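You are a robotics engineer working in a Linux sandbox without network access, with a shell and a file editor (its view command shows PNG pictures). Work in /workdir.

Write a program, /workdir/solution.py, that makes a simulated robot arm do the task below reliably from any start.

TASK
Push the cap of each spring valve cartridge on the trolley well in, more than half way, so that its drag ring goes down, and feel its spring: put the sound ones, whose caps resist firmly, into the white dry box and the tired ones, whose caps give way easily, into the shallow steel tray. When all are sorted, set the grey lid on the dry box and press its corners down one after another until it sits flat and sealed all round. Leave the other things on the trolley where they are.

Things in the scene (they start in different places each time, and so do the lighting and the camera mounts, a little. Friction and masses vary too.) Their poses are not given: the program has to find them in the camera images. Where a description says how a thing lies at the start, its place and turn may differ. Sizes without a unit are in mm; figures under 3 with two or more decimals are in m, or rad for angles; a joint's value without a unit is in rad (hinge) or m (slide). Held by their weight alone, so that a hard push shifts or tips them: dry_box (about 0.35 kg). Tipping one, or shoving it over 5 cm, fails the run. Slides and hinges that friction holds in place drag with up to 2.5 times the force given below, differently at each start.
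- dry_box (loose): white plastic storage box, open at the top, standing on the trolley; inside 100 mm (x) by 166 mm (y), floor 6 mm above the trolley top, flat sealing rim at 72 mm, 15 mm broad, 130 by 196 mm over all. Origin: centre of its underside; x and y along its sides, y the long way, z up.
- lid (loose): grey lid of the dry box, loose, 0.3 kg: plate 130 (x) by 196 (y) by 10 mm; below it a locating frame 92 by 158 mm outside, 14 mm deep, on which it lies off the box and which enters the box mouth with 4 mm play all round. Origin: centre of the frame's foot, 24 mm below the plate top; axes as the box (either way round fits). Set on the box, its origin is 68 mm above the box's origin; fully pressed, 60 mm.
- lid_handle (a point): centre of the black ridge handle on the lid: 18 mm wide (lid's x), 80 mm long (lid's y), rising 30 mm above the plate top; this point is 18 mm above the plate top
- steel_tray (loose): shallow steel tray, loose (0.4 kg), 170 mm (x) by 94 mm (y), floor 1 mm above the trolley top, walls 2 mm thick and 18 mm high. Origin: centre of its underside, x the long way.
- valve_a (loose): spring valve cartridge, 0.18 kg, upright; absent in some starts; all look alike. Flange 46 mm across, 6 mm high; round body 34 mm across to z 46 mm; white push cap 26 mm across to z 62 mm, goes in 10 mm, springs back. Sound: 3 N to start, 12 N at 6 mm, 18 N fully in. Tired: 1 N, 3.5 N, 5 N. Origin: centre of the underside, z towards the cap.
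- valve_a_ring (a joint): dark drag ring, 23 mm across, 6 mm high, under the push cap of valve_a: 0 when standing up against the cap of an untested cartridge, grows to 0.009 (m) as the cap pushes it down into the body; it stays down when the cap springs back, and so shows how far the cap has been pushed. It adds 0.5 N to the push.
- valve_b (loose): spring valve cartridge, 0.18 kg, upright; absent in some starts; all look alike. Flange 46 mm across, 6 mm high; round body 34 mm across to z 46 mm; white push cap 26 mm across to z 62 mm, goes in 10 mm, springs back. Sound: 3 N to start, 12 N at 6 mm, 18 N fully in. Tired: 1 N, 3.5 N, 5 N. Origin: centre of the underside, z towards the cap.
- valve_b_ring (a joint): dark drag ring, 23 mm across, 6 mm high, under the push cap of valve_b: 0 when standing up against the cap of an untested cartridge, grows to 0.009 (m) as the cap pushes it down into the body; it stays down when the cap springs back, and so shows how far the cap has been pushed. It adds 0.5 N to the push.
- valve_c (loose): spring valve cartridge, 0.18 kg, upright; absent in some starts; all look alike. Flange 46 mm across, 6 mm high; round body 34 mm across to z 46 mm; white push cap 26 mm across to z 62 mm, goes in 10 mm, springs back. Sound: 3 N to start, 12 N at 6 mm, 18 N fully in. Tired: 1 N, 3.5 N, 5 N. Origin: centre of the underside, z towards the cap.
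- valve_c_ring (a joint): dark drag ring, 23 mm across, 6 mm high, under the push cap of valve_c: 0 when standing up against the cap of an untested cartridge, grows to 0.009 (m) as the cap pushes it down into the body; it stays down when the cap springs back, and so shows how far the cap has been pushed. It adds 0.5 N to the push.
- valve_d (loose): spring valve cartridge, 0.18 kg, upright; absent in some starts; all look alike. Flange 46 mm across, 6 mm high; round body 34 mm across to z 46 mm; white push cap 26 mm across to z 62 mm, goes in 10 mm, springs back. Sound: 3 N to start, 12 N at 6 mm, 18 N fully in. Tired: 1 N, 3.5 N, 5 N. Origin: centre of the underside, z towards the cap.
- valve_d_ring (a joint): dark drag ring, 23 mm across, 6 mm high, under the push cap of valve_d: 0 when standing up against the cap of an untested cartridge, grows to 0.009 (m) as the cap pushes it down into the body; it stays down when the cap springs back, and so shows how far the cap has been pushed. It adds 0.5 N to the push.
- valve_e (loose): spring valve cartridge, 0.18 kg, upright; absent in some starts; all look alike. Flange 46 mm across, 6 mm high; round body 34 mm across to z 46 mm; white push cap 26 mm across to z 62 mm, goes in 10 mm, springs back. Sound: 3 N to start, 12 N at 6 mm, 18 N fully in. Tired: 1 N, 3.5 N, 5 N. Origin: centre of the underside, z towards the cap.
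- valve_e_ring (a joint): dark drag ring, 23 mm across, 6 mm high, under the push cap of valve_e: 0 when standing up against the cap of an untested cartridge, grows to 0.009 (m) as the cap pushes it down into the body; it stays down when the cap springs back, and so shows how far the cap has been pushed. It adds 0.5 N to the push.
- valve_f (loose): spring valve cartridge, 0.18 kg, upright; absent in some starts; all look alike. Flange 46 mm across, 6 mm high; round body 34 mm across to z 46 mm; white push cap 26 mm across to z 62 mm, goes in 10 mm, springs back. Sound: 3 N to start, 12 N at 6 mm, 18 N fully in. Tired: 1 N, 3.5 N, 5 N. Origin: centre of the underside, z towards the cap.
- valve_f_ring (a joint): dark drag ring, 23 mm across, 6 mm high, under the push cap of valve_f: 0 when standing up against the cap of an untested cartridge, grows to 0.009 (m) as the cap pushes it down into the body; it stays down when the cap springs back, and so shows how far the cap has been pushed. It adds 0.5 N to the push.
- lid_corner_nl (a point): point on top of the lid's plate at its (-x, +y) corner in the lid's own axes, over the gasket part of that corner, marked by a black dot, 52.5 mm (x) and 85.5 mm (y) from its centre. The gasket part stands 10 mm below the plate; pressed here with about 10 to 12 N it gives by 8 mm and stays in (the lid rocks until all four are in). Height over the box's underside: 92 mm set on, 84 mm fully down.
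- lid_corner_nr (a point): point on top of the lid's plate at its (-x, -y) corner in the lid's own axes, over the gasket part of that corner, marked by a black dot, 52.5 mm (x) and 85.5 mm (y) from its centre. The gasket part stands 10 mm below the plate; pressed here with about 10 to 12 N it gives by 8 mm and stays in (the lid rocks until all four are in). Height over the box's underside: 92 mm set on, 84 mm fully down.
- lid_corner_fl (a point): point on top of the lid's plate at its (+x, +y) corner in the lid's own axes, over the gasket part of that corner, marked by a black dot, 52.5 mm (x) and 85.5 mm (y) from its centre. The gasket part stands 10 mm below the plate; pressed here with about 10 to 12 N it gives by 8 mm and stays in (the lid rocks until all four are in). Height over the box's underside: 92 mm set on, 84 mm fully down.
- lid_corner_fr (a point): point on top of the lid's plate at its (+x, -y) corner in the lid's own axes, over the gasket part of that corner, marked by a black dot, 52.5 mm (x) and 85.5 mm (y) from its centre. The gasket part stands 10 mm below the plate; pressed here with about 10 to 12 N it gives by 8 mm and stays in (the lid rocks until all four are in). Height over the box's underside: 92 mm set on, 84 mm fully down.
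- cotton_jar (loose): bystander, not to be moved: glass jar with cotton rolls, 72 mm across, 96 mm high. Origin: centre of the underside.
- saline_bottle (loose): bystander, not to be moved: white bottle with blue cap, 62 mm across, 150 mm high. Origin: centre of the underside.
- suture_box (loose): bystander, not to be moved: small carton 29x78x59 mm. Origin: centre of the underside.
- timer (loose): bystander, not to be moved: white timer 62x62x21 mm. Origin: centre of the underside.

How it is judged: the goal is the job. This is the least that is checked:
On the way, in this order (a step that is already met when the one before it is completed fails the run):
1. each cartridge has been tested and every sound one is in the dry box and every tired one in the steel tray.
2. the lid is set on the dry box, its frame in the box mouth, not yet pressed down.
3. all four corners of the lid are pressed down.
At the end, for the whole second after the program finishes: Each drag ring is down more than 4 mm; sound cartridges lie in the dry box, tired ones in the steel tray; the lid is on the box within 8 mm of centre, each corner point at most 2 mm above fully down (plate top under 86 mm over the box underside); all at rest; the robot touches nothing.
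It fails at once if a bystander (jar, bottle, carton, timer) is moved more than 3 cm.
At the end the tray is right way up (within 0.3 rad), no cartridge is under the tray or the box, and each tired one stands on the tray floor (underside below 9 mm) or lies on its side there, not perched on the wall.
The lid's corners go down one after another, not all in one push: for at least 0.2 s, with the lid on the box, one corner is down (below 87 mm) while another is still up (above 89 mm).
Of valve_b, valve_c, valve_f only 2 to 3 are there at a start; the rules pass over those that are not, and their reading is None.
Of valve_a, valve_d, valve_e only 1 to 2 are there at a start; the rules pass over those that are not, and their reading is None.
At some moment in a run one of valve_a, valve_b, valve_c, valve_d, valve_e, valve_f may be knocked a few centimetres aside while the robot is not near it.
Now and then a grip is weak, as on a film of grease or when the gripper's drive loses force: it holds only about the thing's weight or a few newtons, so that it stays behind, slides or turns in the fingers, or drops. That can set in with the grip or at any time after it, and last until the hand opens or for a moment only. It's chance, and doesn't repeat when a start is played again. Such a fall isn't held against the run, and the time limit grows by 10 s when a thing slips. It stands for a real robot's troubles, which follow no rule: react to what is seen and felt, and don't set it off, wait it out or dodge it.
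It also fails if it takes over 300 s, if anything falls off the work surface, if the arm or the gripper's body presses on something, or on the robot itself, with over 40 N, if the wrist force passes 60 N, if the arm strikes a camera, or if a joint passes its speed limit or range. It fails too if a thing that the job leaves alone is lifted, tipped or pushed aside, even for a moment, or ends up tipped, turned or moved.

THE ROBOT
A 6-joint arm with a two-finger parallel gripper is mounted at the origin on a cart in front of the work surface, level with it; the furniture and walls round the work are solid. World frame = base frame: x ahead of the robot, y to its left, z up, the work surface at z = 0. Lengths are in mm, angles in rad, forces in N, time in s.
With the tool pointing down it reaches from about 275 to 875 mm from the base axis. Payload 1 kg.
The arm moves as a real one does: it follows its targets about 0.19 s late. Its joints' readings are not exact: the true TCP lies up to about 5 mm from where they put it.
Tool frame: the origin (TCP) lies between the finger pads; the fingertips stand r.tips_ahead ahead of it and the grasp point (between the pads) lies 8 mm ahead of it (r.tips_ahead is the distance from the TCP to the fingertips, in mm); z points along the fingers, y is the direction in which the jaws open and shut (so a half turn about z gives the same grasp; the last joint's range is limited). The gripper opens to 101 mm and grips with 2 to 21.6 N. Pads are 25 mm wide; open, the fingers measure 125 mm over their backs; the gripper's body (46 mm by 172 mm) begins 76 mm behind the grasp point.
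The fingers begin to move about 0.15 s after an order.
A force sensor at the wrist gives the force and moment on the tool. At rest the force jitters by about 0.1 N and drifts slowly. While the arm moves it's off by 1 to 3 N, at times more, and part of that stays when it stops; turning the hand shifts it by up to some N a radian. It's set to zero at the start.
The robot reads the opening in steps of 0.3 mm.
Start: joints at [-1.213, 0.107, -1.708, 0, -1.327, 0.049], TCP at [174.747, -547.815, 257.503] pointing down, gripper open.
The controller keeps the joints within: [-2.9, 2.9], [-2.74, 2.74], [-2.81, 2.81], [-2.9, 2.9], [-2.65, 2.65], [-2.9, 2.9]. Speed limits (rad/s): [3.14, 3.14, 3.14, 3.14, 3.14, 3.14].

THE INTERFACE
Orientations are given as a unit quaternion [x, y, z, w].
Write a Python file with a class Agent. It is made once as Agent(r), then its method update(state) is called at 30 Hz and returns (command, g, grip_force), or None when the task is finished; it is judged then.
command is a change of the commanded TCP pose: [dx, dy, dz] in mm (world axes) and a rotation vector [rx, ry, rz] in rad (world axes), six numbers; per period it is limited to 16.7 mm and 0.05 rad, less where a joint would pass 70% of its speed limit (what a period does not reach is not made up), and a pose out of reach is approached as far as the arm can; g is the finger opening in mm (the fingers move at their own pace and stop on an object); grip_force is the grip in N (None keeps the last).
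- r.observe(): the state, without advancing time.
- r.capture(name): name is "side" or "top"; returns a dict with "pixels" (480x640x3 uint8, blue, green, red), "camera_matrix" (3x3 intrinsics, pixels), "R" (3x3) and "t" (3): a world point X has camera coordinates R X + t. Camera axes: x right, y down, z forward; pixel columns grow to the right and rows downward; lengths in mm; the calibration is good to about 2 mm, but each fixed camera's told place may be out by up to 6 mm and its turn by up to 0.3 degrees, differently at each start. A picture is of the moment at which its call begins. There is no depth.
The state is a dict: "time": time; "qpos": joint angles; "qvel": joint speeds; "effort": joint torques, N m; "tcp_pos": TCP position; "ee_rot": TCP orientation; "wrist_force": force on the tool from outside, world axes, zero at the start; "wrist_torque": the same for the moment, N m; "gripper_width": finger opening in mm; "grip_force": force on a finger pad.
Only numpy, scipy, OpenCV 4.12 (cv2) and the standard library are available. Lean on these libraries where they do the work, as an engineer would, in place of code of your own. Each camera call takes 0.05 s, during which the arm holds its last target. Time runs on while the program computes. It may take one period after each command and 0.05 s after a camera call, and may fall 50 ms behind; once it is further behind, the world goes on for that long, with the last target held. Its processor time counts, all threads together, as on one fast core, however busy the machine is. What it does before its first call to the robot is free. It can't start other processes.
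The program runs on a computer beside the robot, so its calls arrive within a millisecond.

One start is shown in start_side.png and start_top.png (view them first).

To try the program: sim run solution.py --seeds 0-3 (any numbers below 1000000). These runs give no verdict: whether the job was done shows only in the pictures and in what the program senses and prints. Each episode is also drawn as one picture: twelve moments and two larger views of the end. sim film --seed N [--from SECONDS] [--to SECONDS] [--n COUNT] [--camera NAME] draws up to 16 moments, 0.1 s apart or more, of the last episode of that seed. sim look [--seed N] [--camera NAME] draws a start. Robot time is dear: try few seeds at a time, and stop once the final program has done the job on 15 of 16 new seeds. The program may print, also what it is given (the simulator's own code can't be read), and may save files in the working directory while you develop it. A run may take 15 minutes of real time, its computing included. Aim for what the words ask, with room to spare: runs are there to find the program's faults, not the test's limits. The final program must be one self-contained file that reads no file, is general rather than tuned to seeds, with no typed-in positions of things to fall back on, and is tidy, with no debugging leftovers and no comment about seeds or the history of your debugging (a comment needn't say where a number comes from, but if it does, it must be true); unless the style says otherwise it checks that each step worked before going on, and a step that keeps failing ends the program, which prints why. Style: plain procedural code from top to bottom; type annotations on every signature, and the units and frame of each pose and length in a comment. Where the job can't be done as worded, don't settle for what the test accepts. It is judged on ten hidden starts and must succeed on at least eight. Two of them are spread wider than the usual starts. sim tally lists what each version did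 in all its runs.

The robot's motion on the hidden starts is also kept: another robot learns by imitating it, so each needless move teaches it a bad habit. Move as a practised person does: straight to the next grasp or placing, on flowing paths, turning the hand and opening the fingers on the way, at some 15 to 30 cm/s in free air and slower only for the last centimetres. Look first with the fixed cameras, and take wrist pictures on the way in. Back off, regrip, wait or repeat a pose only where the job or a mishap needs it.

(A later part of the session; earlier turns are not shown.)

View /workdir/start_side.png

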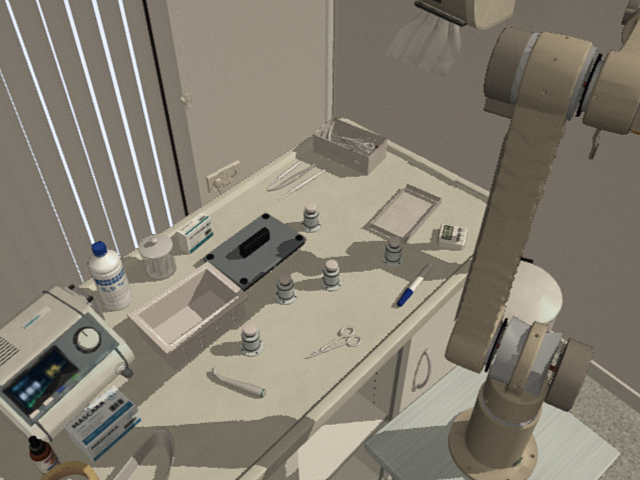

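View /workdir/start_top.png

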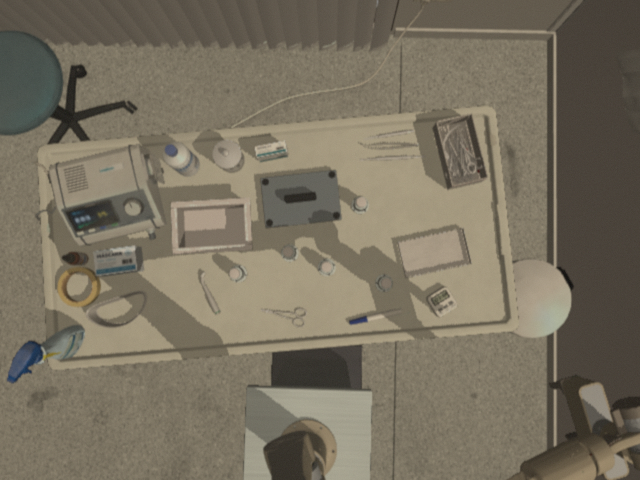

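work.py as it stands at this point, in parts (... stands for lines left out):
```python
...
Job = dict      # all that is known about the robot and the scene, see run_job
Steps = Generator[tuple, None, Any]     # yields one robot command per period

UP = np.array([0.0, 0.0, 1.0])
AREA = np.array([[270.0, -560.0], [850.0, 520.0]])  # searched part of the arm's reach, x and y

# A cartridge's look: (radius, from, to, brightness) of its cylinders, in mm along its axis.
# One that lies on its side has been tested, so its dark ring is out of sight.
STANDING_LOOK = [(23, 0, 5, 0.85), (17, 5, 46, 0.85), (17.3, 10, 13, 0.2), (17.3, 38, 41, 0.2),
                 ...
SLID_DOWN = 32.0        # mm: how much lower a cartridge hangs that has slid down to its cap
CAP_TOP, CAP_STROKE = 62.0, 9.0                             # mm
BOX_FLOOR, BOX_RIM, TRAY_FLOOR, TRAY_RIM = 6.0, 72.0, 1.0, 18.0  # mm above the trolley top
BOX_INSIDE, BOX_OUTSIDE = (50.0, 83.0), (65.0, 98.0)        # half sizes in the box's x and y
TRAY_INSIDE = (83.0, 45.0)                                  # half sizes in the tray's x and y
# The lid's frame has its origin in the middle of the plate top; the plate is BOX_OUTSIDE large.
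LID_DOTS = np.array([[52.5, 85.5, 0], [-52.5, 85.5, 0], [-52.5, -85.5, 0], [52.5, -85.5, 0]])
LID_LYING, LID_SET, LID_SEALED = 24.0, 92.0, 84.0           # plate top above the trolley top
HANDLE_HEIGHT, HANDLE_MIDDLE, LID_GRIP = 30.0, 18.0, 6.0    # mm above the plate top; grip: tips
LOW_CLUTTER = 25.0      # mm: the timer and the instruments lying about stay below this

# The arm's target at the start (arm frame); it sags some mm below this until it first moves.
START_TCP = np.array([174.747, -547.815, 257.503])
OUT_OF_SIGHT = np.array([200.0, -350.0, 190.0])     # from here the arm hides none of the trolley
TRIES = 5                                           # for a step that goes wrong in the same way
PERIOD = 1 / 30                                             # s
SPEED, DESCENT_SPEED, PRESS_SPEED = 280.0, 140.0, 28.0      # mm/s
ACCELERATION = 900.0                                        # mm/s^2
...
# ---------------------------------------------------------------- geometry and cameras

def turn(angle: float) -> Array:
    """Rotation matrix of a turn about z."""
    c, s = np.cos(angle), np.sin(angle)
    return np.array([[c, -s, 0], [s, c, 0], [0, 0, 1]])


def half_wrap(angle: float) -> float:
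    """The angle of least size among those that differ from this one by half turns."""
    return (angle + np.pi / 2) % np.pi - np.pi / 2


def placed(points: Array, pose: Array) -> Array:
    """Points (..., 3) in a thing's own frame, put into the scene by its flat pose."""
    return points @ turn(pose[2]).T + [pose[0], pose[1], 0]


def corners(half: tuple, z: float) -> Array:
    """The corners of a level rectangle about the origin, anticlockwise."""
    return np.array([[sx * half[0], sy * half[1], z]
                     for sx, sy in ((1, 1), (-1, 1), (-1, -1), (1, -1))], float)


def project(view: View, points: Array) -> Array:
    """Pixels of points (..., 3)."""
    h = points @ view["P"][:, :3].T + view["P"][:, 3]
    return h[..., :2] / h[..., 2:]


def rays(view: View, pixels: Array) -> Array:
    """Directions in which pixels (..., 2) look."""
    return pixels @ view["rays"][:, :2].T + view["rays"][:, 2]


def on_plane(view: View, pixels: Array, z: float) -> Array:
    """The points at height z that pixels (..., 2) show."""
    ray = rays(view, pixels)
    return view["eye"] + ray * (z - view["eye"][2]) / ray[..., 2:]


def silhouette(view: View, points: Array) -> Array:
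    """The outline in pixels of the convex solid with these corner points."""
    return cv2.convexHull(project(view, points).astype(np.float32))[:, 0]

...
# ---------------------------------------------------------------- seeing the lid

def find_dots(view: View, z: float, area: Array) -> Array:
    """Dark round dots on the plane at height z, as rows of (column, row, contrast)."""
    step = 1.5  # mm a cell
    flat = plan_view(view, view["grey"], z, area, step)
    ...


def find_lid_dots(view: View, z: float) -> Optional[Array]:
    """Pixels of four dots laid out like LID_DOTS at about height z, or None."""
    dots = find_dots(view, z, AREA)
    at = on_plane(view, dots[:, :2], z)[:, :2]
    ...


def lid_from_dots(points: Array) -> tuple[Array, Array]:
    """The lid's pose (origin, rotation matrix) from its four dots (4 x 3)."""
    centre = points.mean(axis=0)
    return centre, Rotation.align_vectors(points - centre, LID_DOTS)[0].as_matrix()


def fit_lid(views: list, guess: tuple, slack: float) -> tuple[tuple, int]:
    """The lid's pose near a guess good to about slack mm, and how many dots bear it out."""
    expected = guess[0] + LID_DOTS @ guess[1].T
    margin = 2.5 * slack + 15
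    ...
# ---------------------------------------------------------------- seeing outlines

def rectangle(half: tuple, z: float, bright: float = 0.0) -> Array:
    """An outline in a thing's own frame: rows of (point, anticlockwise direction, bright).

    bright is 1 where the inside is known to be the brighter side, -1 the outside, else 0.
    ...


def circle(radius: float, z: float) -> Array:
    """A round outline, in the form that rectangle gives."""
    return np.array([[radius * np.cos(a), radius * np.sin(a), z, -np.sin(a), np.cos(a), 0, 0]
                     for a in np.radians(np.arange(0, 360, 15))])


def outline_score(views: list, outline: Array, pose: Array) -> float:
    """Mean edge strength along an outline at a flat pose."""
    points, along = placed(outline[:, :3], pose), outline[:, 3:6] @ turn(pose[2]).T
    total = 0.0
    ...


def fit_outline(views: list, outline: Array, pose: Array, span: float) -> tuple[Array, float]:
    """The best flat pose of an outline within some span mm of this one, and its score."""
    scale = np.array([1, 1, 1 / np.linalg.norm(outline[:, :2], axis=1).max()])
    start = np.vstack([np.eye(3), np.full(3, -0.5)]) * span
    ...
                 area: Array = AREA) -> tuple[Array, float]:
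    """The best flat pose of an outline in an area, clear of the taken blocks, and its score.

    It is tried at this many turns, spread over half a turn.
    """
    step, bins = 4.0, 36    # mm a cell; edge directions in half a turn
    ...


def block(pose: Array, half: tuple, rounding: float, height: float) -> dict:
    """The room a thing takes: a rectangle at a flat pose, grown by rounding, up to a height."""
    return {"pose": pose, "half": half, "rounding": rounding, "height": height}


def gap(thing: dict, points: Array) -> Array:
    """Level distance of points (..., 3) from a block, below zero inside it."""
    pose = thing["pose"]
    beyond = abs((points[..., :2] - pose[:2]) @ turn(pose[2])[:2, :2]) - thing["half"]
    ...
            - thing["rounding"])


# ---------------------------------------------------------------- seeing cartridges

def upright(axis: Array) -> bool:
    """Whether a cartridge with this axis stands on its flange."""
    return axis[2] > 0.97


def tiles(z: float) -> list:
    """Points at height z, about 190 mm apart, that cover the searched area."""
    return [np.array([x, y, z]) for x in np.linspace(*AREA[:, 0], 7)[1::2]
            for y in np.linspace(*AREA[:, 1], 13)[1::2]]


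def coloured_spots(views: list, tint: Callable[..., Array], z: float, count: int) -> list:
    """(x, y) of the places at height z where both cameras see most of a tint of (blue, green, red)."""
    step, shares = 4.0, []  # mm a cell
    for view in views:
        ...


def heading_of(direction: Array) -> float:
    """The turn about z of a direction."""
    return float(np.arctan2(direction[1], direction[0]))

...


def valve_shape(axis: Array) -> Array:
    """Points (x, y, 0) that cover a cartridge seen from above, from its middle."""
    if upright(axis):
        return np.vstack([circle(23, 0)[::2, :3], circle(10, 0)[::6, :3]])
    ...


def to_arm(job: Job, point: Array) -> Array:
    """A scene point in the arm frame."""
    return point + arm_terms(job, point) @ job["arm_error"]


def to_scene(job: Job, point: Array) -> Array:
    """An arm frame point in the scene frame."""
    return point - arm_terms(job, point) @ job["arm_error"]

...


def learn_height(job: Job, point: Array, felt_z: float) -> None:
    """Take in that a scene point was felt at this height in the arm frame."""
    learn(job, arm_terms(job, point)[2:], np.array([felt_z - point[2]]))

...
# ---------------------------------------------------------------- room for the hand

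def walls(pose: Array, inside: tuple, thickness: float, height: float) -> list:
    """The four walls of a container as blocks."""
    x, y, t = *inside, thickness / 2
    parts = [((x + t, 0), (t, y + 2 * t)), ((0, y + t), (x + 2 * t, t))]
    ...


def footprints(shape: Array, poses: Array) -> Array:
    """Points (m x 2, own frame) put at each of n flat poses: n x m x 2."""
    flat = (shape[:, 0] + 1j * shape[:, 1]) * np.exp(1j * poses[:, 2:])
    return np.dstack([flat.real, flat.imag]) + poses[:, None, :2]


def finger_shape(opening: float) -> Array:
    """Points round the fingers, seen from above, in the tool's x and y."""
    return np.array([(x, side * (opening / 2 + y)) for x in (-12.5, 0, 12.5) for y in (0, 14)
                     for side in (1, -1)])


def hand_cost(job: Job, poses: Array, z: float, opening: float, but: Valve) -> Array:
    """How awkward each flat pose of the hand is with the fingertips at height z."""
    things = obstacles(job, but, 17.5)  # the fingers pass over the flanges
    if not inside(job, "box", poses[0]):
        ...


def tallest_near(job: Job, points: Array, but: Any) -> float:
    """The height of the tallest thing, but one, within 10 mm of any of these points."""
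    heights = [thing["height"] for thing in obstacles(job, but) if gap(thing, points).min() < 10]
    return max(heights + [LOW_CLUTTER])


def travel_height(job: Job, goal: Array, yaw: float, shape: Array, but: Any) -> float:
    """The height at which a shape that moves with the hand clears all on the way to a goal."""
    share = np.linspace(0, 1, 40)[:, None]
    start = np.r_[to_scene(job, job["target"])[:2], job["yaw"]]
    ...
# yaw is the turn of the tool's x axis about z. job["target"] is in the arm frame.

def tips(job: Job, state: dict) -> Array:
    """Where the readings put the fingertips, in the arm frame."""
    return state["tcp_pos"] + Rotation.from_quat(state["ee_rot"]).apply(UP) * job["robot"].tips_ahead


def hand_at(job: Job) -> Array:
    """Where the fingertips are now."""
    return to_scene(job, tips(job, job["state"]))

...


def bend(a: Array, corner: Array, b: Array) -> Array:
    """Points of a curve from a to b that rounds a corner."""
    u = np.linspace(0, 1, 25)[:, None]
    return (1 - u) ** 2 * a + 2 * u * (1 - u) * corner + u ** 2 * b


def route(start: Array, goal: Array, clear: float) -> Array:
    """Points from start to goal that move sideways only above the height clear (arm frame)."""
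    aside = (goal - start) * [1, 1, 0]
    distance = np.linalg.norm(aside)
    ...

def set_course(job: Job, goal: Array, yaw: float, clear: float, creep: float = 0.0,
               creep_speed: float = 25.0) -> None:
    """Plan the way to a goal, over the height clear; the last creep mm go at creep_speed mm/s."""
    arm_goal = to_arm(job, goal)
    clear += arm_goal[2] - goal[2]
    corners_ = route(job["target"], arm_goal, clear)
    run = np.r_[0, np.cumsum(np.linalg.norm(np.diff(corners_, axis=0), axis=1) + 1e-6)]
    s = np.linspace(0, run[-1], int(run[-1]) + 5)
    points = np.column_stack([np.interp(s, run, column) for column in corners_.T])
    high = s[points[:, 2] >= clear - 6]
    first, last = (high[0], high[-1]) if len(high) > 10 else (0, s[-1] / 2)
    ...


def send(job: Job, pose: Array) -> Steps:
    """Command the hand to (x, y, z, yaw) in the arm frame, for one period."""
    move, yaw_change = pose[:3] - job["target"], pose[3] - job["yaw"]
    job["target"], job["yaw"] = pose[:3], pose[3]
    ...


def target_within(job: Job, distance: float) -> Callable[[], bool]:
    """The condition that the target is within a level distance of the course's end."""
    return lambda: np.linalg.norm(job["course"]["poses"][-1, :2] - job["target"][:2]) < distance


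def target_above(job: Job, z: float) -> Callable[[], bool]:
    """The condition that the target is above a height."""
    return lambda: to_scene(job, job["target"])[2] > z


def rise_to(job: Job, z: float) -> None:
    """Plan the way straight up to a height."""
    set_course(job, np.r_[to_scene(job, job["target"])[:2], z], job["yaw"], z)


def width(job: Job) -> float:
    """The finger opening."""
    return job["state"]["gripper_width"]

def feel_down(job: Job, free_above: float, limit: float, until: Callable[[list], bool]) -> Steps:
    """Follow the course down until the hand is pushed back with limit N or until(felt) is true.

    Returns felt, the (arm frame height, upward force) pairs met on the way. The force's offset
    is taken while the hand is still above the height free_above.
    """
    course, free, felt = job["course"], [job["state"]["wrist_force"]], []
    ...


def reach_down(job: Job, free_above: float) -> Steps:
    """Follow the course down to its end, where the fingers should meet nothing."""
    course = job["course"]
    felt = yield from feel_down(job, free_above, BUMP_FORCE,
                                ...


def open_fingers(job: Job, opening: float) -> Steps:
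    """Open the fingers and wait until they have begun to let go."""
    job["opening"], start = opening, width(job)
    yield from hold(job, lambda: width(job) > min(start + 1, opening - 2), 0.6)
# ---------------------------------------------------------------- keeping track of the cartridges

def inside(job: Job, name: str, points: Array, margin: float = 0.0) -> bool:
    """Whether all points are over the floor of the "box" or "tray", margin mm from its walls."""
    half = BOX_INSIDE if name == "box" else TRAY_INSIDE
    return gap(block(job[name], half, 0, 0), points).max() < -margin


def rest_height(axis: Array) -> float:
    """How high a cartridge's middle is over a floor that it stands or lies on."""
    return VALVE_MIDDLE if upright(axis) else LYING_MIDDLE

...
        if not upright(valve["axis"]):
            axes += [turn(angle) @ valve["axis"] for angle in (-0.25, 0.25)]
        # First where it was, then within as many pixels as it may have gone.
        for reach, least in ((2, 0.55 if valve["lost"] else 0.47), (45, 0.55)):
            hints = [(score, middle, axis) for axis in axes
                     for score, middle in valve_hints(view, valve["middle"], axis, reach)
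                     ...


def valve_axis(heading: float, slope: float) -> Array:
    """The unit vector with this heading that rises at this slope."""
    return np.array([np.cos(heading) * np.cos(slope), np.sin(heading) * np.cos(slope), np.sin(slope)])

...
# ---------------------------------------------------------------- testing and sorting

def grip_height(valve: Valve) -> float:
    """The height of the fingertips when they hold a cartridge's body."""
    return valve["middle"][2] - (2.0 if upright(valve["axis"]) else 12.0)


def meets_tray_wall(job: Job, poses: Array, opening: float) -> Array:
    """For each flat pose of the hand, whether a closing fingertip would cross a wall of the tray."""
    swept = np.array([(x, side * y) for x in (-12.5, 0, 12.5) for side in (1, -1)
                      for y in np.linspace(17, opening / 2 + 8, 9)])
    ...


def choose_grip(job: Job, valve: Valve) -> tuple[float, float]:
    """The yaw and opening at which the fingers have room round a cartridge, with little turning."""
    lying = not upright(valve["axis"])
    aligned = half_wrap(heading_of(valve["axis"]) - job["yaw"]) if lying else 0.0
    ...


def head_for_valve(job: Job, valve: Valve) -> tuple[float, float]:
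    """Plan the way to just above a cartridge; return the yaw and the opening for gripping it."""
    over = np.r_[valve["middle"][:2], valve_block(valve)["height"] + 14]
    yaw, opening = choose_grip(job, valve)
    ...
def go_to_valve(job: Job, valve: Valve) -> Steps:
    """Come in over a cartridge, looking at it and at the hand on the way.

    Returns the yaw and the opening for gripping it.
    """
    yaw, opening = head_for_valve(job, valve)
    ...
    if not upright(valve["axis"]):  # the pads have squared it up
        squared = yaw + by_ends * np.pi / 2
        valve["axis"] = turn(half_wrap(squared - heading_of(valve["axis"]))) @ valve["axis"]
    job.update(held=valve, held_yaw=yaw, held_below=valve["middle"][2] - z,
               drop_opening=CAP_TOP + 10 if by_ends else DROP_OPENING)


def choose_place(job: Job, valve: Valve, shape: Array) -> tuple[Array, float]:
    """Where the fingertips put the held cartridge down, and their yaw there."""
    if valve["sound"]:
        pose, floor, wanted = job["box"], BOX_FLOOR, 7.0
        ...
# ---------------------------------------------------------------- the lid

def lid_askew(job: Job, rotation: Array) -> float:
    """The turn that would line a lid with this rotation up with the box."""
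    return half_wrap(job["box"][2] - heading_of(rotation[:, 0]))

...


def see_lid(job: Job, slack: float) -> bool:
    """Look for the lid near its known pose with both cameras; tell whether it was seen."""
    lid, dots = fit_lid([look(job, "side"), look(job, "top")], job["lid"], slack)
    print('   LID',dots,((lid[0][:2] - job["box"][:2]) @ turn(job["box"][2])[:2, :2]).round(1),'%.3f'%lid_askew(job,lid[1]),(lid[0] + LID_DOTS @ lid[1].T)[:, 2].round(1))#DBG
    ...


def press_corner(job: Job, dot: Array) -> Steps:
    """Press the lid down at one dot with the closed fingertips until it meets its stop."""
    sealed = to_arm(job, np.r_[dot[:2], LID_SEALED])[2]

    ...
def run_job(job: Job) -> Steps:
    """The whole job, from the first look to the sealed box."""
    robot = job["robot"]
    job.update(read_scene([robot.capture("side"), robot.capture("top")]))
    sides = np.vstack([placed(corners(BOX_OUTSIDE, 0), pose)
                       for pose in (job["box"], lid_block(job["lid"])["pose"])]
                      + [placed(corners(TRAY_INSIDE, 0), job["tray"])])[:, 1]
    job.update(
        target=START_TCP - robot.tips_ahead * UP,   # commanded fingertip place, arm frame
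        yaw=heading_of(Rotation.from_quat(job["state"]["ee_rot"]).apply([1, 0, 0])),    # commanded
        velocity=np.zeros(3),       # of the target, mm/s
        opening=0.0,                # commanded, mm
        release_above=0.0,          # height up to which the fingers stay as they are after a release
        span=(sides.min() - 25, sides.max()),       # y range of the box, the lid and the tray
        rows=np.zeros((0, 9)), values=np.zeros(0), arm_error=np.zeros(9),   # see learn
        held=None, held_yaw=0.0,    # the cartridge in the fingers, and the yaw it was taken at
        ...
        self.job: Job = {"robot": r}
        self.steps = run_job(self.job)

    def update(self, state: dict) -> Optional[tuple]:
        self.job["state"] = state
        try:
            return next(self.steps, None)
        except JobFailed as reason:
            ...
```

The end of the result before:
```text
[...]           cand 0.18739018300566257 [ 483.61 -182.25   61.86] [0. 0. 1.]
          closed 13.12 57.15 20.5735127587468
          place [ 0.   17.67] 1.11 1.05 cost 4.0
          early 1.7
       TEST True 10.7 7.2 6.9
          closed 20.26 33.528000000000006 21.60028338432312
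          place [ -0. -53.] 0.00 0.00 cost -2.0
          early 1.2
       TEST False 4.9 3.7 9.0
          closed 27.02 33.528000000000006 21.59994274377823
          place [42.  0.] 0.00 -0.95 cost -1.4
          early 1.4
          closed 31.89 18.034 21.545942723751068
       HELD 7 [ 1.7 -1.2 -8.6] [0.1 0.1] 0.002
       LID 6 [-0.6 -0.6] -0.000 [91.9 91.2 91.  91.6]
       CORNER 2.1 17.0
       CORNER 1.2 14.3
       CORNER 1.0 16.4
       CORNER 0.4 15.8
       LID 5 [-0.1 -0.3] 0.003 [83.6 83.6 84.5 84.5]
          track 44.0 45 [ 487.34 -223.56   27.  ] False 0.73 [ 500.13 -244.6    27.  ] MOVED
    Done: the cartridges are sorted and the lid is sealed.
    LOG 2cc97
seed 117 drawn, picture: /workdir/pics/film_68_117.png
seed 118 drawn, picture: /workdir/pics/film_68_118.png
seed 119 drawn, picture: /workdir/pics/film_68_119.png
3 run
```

```bash
cd /workdir && sim film --seed 117 --from 15 --to 56.9 --n 16 --camera top; python3 - <<'EOF'
import cv2,glob,os
f=max(glob.glob('/workdir/pics/part_*117.png'),key=os.path.getmtime); im=cv2.imread(f); print(f,im.shape)
import numpy as np
h,w=im.shape[0]//4,im.shape[1]//4
o=[cv2.resize(im[r*h+h//4:r*h+h*3//4,c*w+w//2-10:c*w+w-50],None,fx=4,fy=4,interpolation=cv2.INTER_CUBIC) for r in range(4) for c in range(4)]
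cv2.imwrite('/workdir/pics/z2.png',np.vstack([np.hstack(o[i:i+4]) for i in range(0,16,4)]))
EOF
```

View /workdir/pics/z2.png

```text
picture: /workdir/pics/part_1_117.png
/workdir/pics/part_1_117.png (900, 1200, 3)
```

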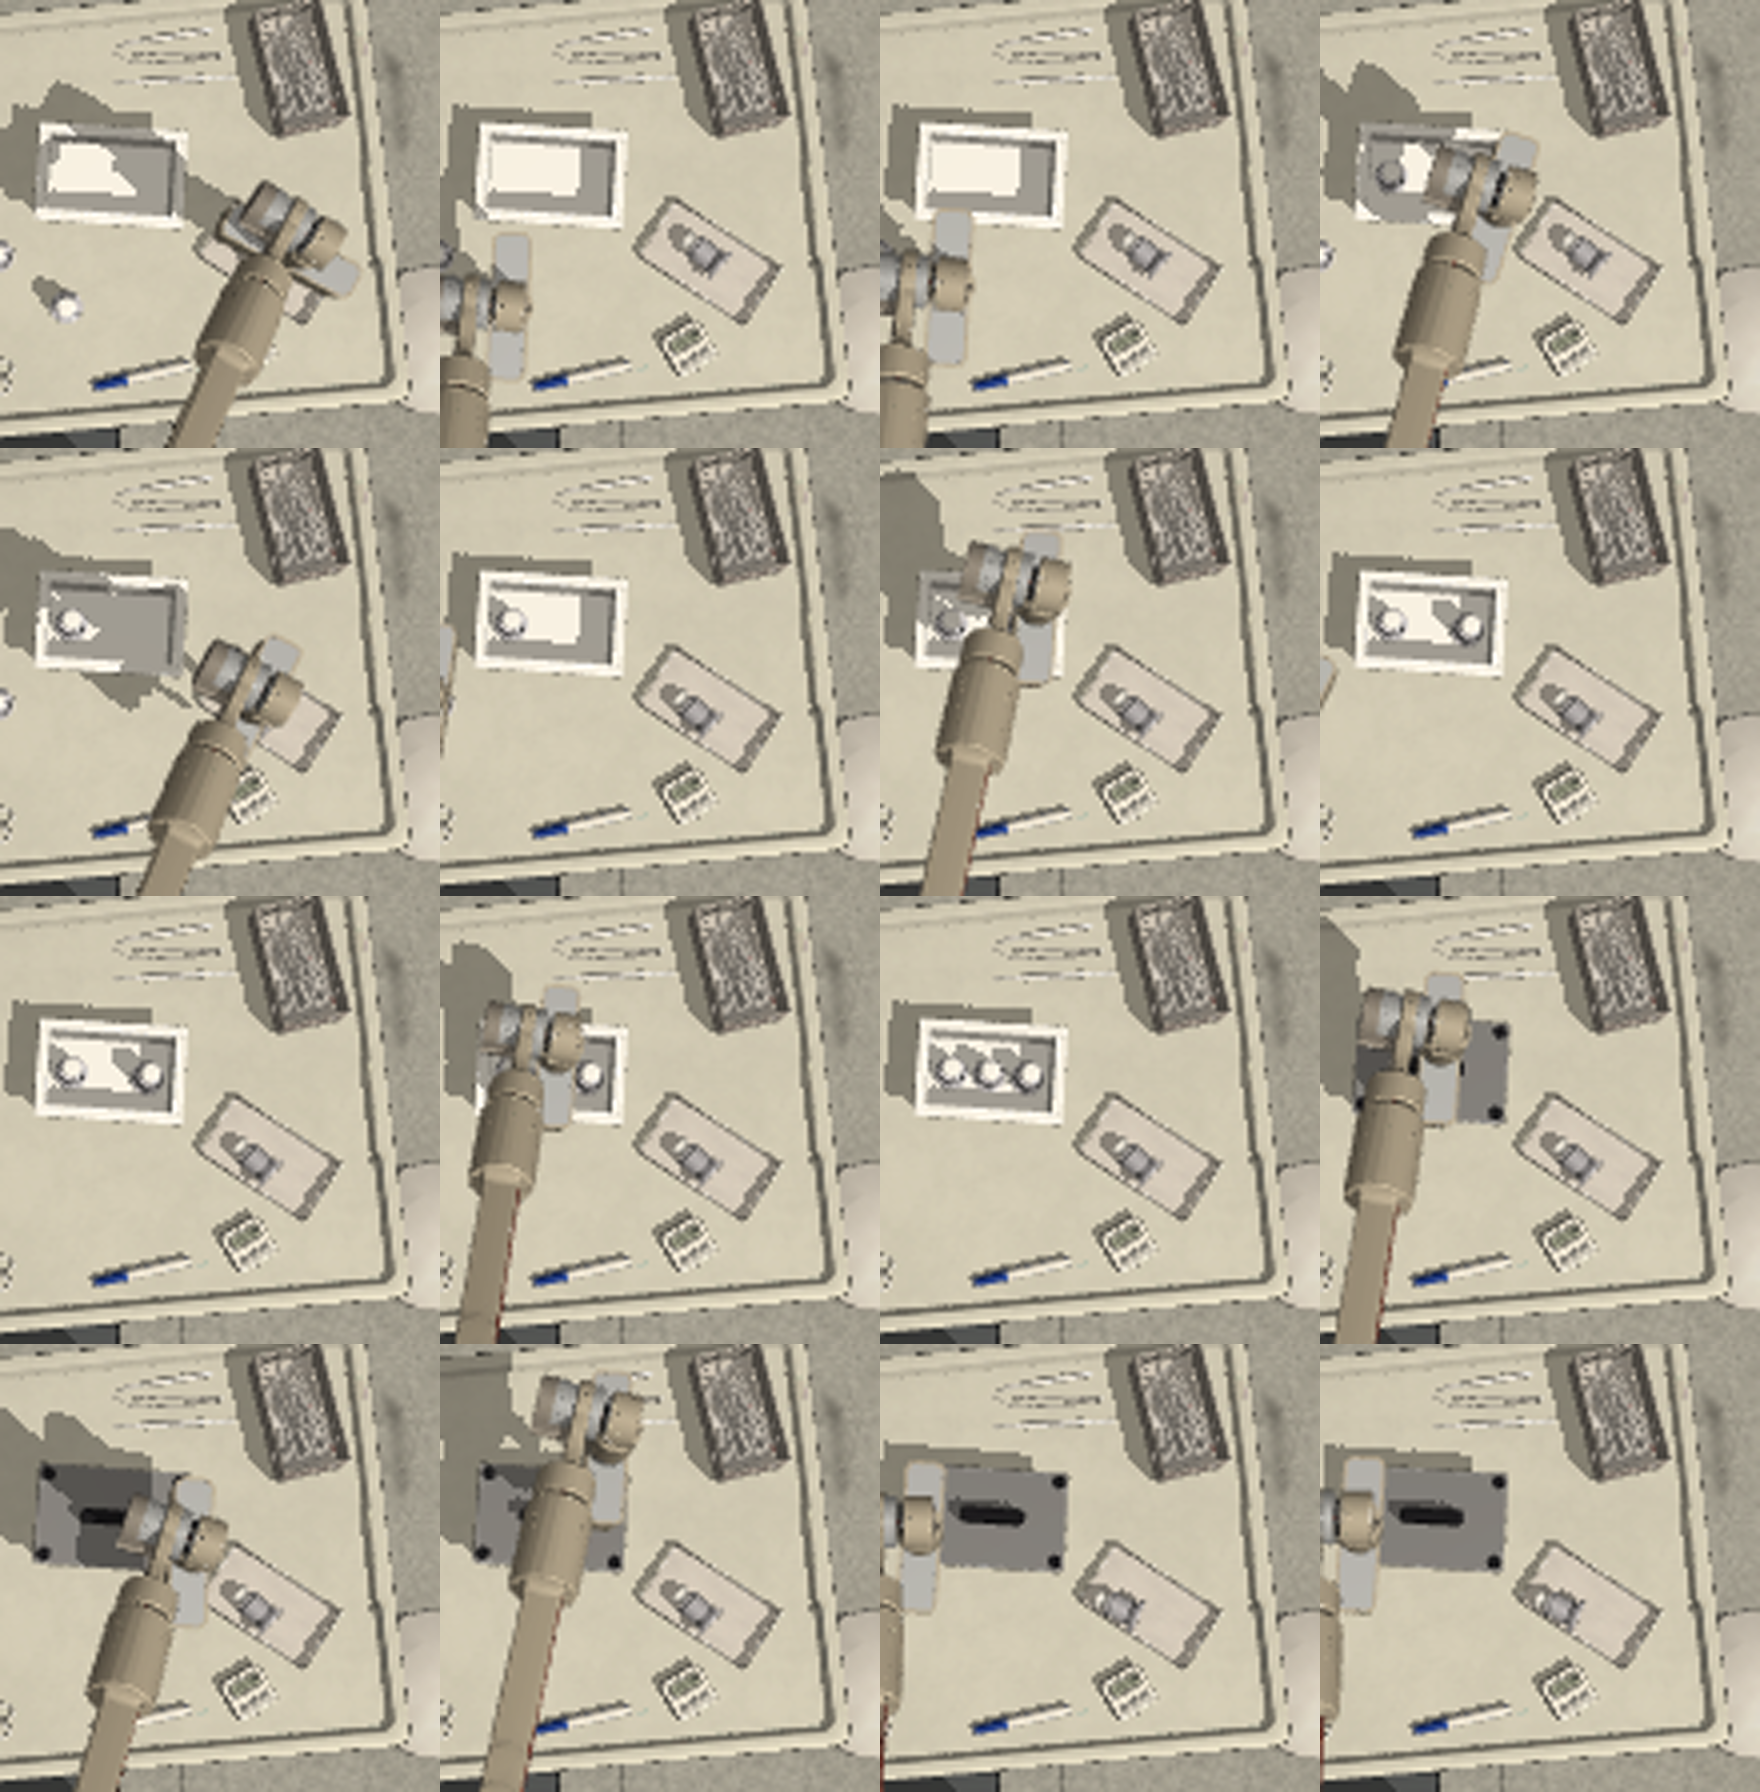

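```bash
cd /workdir && cat > e.py <<'EOF'
exec(open('ed.py').read())
rep('''        for reach, least in ((2, 0.55 if valve["lost"] else 0.47), (45, 0.55)):''','''        sure = 0.55 if upright(valve["axis"]) else 0.61
        for reach, least in ((2, sure if valve["lost"] else 0.47), (45, sure)):''')
rep('corners_ = route','way = route'); rep('np.diff(corners_,','np.diff(way,'); rep('corners_.T','way.T')
D={
'''"""Points (..., 3) in a thing's own frame, put into the scene by its flat pose."""''':'''"""Points (..., 3) in a thing's own frame, put into the scene frame by its flat pose (mm)."""''',
'about the origin, anticlockwise."""':'about the origin, anticlockwise (mm, own frame)."""',
'"""Rotation matrix of a turn about z."""':'"""Rotation matrix of a turn about z (rad)."""',
'"""The angle of least size among':'"""The angle (rad) of least size among',
'"""Pixels of points (..., 3)."""':'"""Pixels of points (..., 3; mm, scene frame)."""',
'"""Directions in which pixels (..., 2) look."""':'"""Directions (scene frame) in which pixels (..., 2) look."""',
'that pixels (..., 2) show."""':'that pixels (..., 2) show (mm, scene frame)."""',
'with these corner points."""':'with these corner points (mm, scene frame)."""',
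'"""Dark round dots on the plane at height z, as':'"""Dark round dots on the plane at height z (mm), as',
'at about height z, or None':'at about height z (mm), or None',
'from its four dots (4 x 3)."""':'from its four dots (mm, scene frame)."""',
'''"""The lid's pose near a guess good to about slack mm, and how many dots bear it out."""''':'''"""The lid's pose (scene frame) near a guess good to slack mm, and how many dots bear it out."""''',
'''"""An outline in a thing's own frame: rows''':'''"""An outline in a thing's own frame (mm): rows''',
'"""A round outline, in':'"""A round outline (mm, own frame), in',
'along an outline at a flat pose."""':'along an outline at a flat pose (mm and rad, scene frame)."""',
'"""The best flat pose of an outline within some span mm of this one, and its score."""':'"""The best flat pose (scene frame) of an outline within span mm of this one, and its score."""',
'It is tried at this many turns, spread over half a turn.':'It is tried at this many turns, spread over half a turn. Pose and area: mm, scene frame.',
'"""The room a thing takes: a rectangle at a flat pose, grown by rounding, up to a height."""':'"""The room a thing takes: a rectangle grown by rounding, up to a height (mm, scene frame)."""',
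'"""Level distance of points (..., 3) from a block':'"""Level distance (mm) of points (..., 3; scene frame) from a block',
'# ---------------------------------------------------------------- seeing cartridges\n':'# ---------------------------------------------------------------- seeing cartridges\n# A cartridge\'s pose is its middle (mm) and its axis (a unit vector), both in the scene frame.\n',
'"""Points at height z, about 190 mm apart, that cover':'"""Points at height z (mm, scene frame), about 190 mm apart, that cover',
'''"""(x, y) of the places at height z where both cameras see most of a tint of (blue, green, red)."""''':'''"""Where at height z both cameras see most of tint(blue, green, red): x, y (mm, scene frame)."""''',
'cover a cartridge seen from above, from its middle."""':'cover a cartridge seen from above (mm from its middle, scene axes)."""',
'"""A scene point in the arm frame."""':'"""A scene frame point in the arm frame (mm)."""',
'"""An arm frame point in the scene frame."""':'"""An arm frame point in the scene frame (mm)."""',
'"""Take in that a scene point was felt at this height in the arm frame."""':'"""Take in that a scene frame point was felt at this height in the arm frame (mm)."""',
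'"""The four walls of a container as blocks."""':'"""The four walls of a container at a flat pose, as blocks (mm, scene frame)."""',
'"""Points (m x 2, own frame) put at each of n flat poses: n x m x 2."""':'"""Points (m x 2, own frame) put at each of n flat poses: n x m x 2 (mm, scene frame)."""',
"in the tool's x and y.":"in the tool frame's x and y (mm).",
'is with the fingertips at height z."""':'is with the fingertips at height z (mm, scene frame)."""',
'"""The height of the tallest thing, but one, within 10 mm of any of these points."""':'"""The height (mm) of the tallest thing, but one, within 10 mm of these scene frame points."""',
'"""The height at which a shape that moves with the hand clears all on the way to a goal."""':'"""The height (mm) at which a shape (tool frame) clears all on its way to a scene frame goal."""',
'put the fingertips, in the arm frame.':'put the fingertips (mm, arm frame).',
'"""Where the fingertips are now."""':'"""Where the fingertips are now (mm, scene frame)."""',
'that rounds a corner."""':'that rounds a corner (mm, arm frame)."""',
'only above the height clear (arm frame)':'only above the height clear (mm, arm frame)',
'''"""Plan the way to a goal, over the height clear; the last creep mm go at creep_speed mm/s."""''':'''"""Plan the way to a goal, over the height clear (mm, scene frame), turning to a yaw (rad).

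    The last creep mm go at creep_speed mm/s.
    """''',
'(x, y, z, yaw) in the arm frame, for one period':'(x, y, z, yaw) for one period (mm and rad, arm frame)',
"within a level distance of the course's end":"within a level distance (mm) of the course's end",
'that the target is above a height.':'that the target is above a height (mm, scene frame).',
'straight up to a height.':'straight up to a height (mm, scene frame).',
'"""The finger opening."""':'"""The finger opening (mm)."""',
'''Returns felt, the (arm frame height, upward force) pairs met on the way. The force's offset
    is taken while the hand is still above the height free_above.''':'''Returns felt, the (arm frame height in mm, upward force in N) pairs met on the way. The force's
    offset is taken while the hand is still above the height free_above (mm, scene frame).''',
'''"""Follow the course down to its end, where the fingers should meet nothing."""''':'''"""Follow the course down to its end, meeting nothing; free_above is as for feel_down."""''',
'"""Open the fingers and wait':'"""Open the fingers (mm) and wait',
'''"""Whether all points are over the floor of the "box" or "tray", margin mm from its walls."""''':'''"""Whether all points (scene frame) are in the "box" or "tray", margin mm from its walls."""''',
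"How high a cartridge's middle is over":"How high (mm) a cartridge's middle is over",
'"""The unit vector with this heading that rises at this slope."""':'"""The unit vector (scene frame) with this heading that rises at this slope (rad)."""',
"when they hold a cartridge's body.":"when they hold a cartridge's body (mm, scene frame).",
'''"""For each flat pose of the hand, whether a closing fingertip would cross a wall of the tray."""''':'''"""For each flat pose (scene frame), whether fingers closing from opening mm meet the tray."""''',
'''"""The yaw and opening at which the fingers have room round a cartridge, with little turning."""''':'''"""The yaw (rad) and opening (mm) that give room round a cartridge, with little turning."""''',
'''"""Plan the way to just above a cartridge; return the yaw and the opening for gripping it."""''':'''"""Plan the way to just above a cartridge; return the grip's yaw (rad) and opening (mm)."""''',
'Returns the yaw and the opening for gripping it.':"Returns the grip's yaw (rad) and opening (mm).",
'''"""Where the fingertips put the held cartridge down, and their yaw there."""''':'''"""Where the fingertips put the held cartridge down (mm, scene frame), and their yaw (rad)."""''',
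'"""The turn that would line':'"""The turn (rad) that would line',
'''"""Look for the lid near its known pose with both cameras; tell whether it was seen."""''':'''"""Look for the lid within slack mm of its known pose; tell whether it was seen."""''',
'''"""Press the lid down at one dot with the closed fingertips until it meets its stop."""''':'''"""Press the lid at one dot (mm, scene frame) until it meets its stop; tell whether it is down."""''',
'"""The turn about z of a direction."""':'"""The turn about z (rad) of a direction."""',
}
for a,b in D.items(): rep(a,b)
span('UP = np.array','# A cartridge\'s look','''UP = np.array([0.0, 0.0, 1.0])
AREA = np.array([[270.0, -560.0], [850.0, 520.0]])  # mm: x and y of the searched part of the reach

''')
span('BOX_INSIDE, BOX_OUTSIDE =','LOW_CLUTTER =','''BOX_INSIDE, BOX_OUTSIDE = (50.0, 83.0), (65.0, 98.0)        # mm: half sizes in the box's x and y
TRAY_INSIDE = (83.0, 45.0)                                  # mm: half sizes in the tray's x and y
# The lid's own frame has its origin in the middle of the plate top; the plate is BOX_OUTSIDE large.
LID_DOTS = np.array([[52.5, 85.5, 0], [-52.5, 85.5, 0], [-52.5, -85.5, 0], [52.5, -85.5, 0]])  # mm
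LID_LYING, LID_SET, LID_SEALED = 24.0, 92.0, 84.0           # mm: plate top above the trolley top
HANDLE_HEIGHT, HANDLE_MIDDLE = 30.0, 18.0                   # mm above the plate top
LID_GRIP = 6.0          # mm: the fingertips above the plate top when they hold the handle
''')
rep("at the start (arm frame); it sags some mm below this until it first moves.","at the start (mm, arm frame); it sags below this until it first moves.")
rep('''OUT_OF_SIGHT = np.array([200.0, -350.0, 190.0])     # from here the arm hides none of the trolley
TRIES = 5                                           # for a step that goes wrong in the same way
''','''# With the fingertips here (mm, scene frame) the arm hides none of the job from the cameras.
OUT_OF_SIGHT = np.array([200.0, -350.0, 190.0])
TRIES = 5               # for a step that goes wrong in the same way
''')
rep('# commanded fingertip place, arm frame','# commanded fingertip place, mm, arm frame')
rep('''        yaw=heading_of(Rotation.from_quat(job["state"]["ee_rot"]).apply([1, 0, 0])),    # commanded
''','''        yaw=heading_of(tool_x),     # commanded, rad
''')
rep('''    job.update(
        target=''','''    tool_x = Rotation.from_quat(job["state"]["ee_rot"]).apply([1, 0, 0])
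    job.update(
        target=''')
rep('# height up to which the fingers stay as they are after a release','# mm: height up to which the fingers stay as they let go')
rep('# y range of the box, the lid and the tray','# mm: y range of the box, lid and tray')
rep('''    def update(self, state: dict) -> Optional[tuple]:
''','''    def update(self, state: dict) -> Optional[tuple]:
        """The next (move in mm and rad, world axes; opening in mm; grip in N), or None at the end."""
''')
save()
EOF
python3 e.py; grep -v '#DBG' work.py > solution.py; awk 'length>100{print FNR": "length": "$0}' solution.py; python3 -m pyflakes solution.py; python3 - <<'EOF'
import ast,re
s=open('/workdir/solution.py').read(); t=ast.parse(s)
for n in ast.walk(t):
    if isinstance(n,ast.FunctionDef):
        if n.returns is None or any(a.annotation is None and a.arg!='self' for a in n.args.args): print('ann',n.name)
        if len(re.findall(r'\b%s\b'%n.name,s))<2: print('unused',n.name)
        st={x.id for x in ast.walk(n) if isinstance(x,ast.Name) and isinstance(x.ctx,ast.Store)}|{a.arg for a in n.args.args}
        ld={x.id for x in ast.walk(n) if isinstance(x,ast.Name) and isinstance(x.ctx,ast.Load)}
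        if st-ld-{'_'}: print('var',n.name,st-ld)
for c in set(re.findall(r'\b[A-Z][A-Z_]{2,}\b',s)):
    if len(re.findall(r'\b%s\b'%c,s))<2 and 'cv2.'+c not in s: print('const',c)
EOF
```

```text
475: 103:         shares.append(cv2.GaussianBlur(np.maximum(tint(*cv2.split(flat)), 0) / (flat.sum(axis=2) + 60),
504: 101:         misses = np.array([dots[np.linalg.norm(dots - guess, axis=1).argmin()] for guess in guesses])
555: 101:     return {"mends": dict(zip(("side", "top"), mends)), "eye": side["eye"], "first_top": top["grey"],
615: 101:                 if all(cv2.pointPolygonTest(other, pixel.tolist(), True) < -0.5 for other in others):
695: 102:     things = walls(job["box"], BOX_INSIDE, 15, BOX_RIM) + walls(job["tray"], TRAY_INSIDE, 2, TRAY_RIM)
724: 102:     """How awkward each flat pose of the hand is with the fingertips at height z (mm, scene frame)."""
757: 101:     return state["tcp_pos"] + Rotation.from_quat(state["ee_rot"]).apply(UP) * job["robot"].tips_ahead
793: 101:     return np.vstack(points + [bend(before, corner, np.r_[goal[:2], max(goal[2], clear - 5)]), goal])
845: 103:     yield from hold(job, lambda: np.linalg.norm(tips(job, job["state"]) - job["target"]) < within, 0.6)
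859: 103:         job["velocity"] = speed * course["headings"][np.searchsorted(course["s"][:-1], course["done"])]
1015: 102:     return np.array([np.cos(heading) * np.cos(slope), np.sin(heading) * np.cos(slope), np.sin(slope)])
1040: 101:     near_first = sorted(tiles(VALVE_MIDDLE), key=lambda tile: np.linalg.norm(tile - valve["middle"]))
1085: 103:     return crowding(walls(job["tray"], TRAY_INSIDE, 2, TRAY_RIM), footprints(swept, poses), 0, 1.5) > 0
1195: 104:         spots = np.array([(x, y, 0) for x in np.linspace(-24, 24, 7) for y in np.linspace(-53, 53, 13)])
1263: 102:     """The cartridge to deal with next: one already tested, else the nearest; None if all are done."""
1269: 103:     return min((valve for valve in job["valves"] if not is_sorted(job, valve)), key=rank, default=None)
1273: 101:     """A standing cartridge that leaves the fingers no room at this one and has to be moved first."""
1389: 102:     """Press the lid at one dot (mm, scene frame) until it meets its stop; tell whether it is down."""
1397: 107:     past_handle = gap(block(lid_block(job["lid"])["pose"], (9, 40), 0, 0), np.linspace(hand_at(job), goal))
1564: 102:         """The next (move in mm and rad, world axes; opening in mm; grip in N), or None at the end."""
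unused __init__
```

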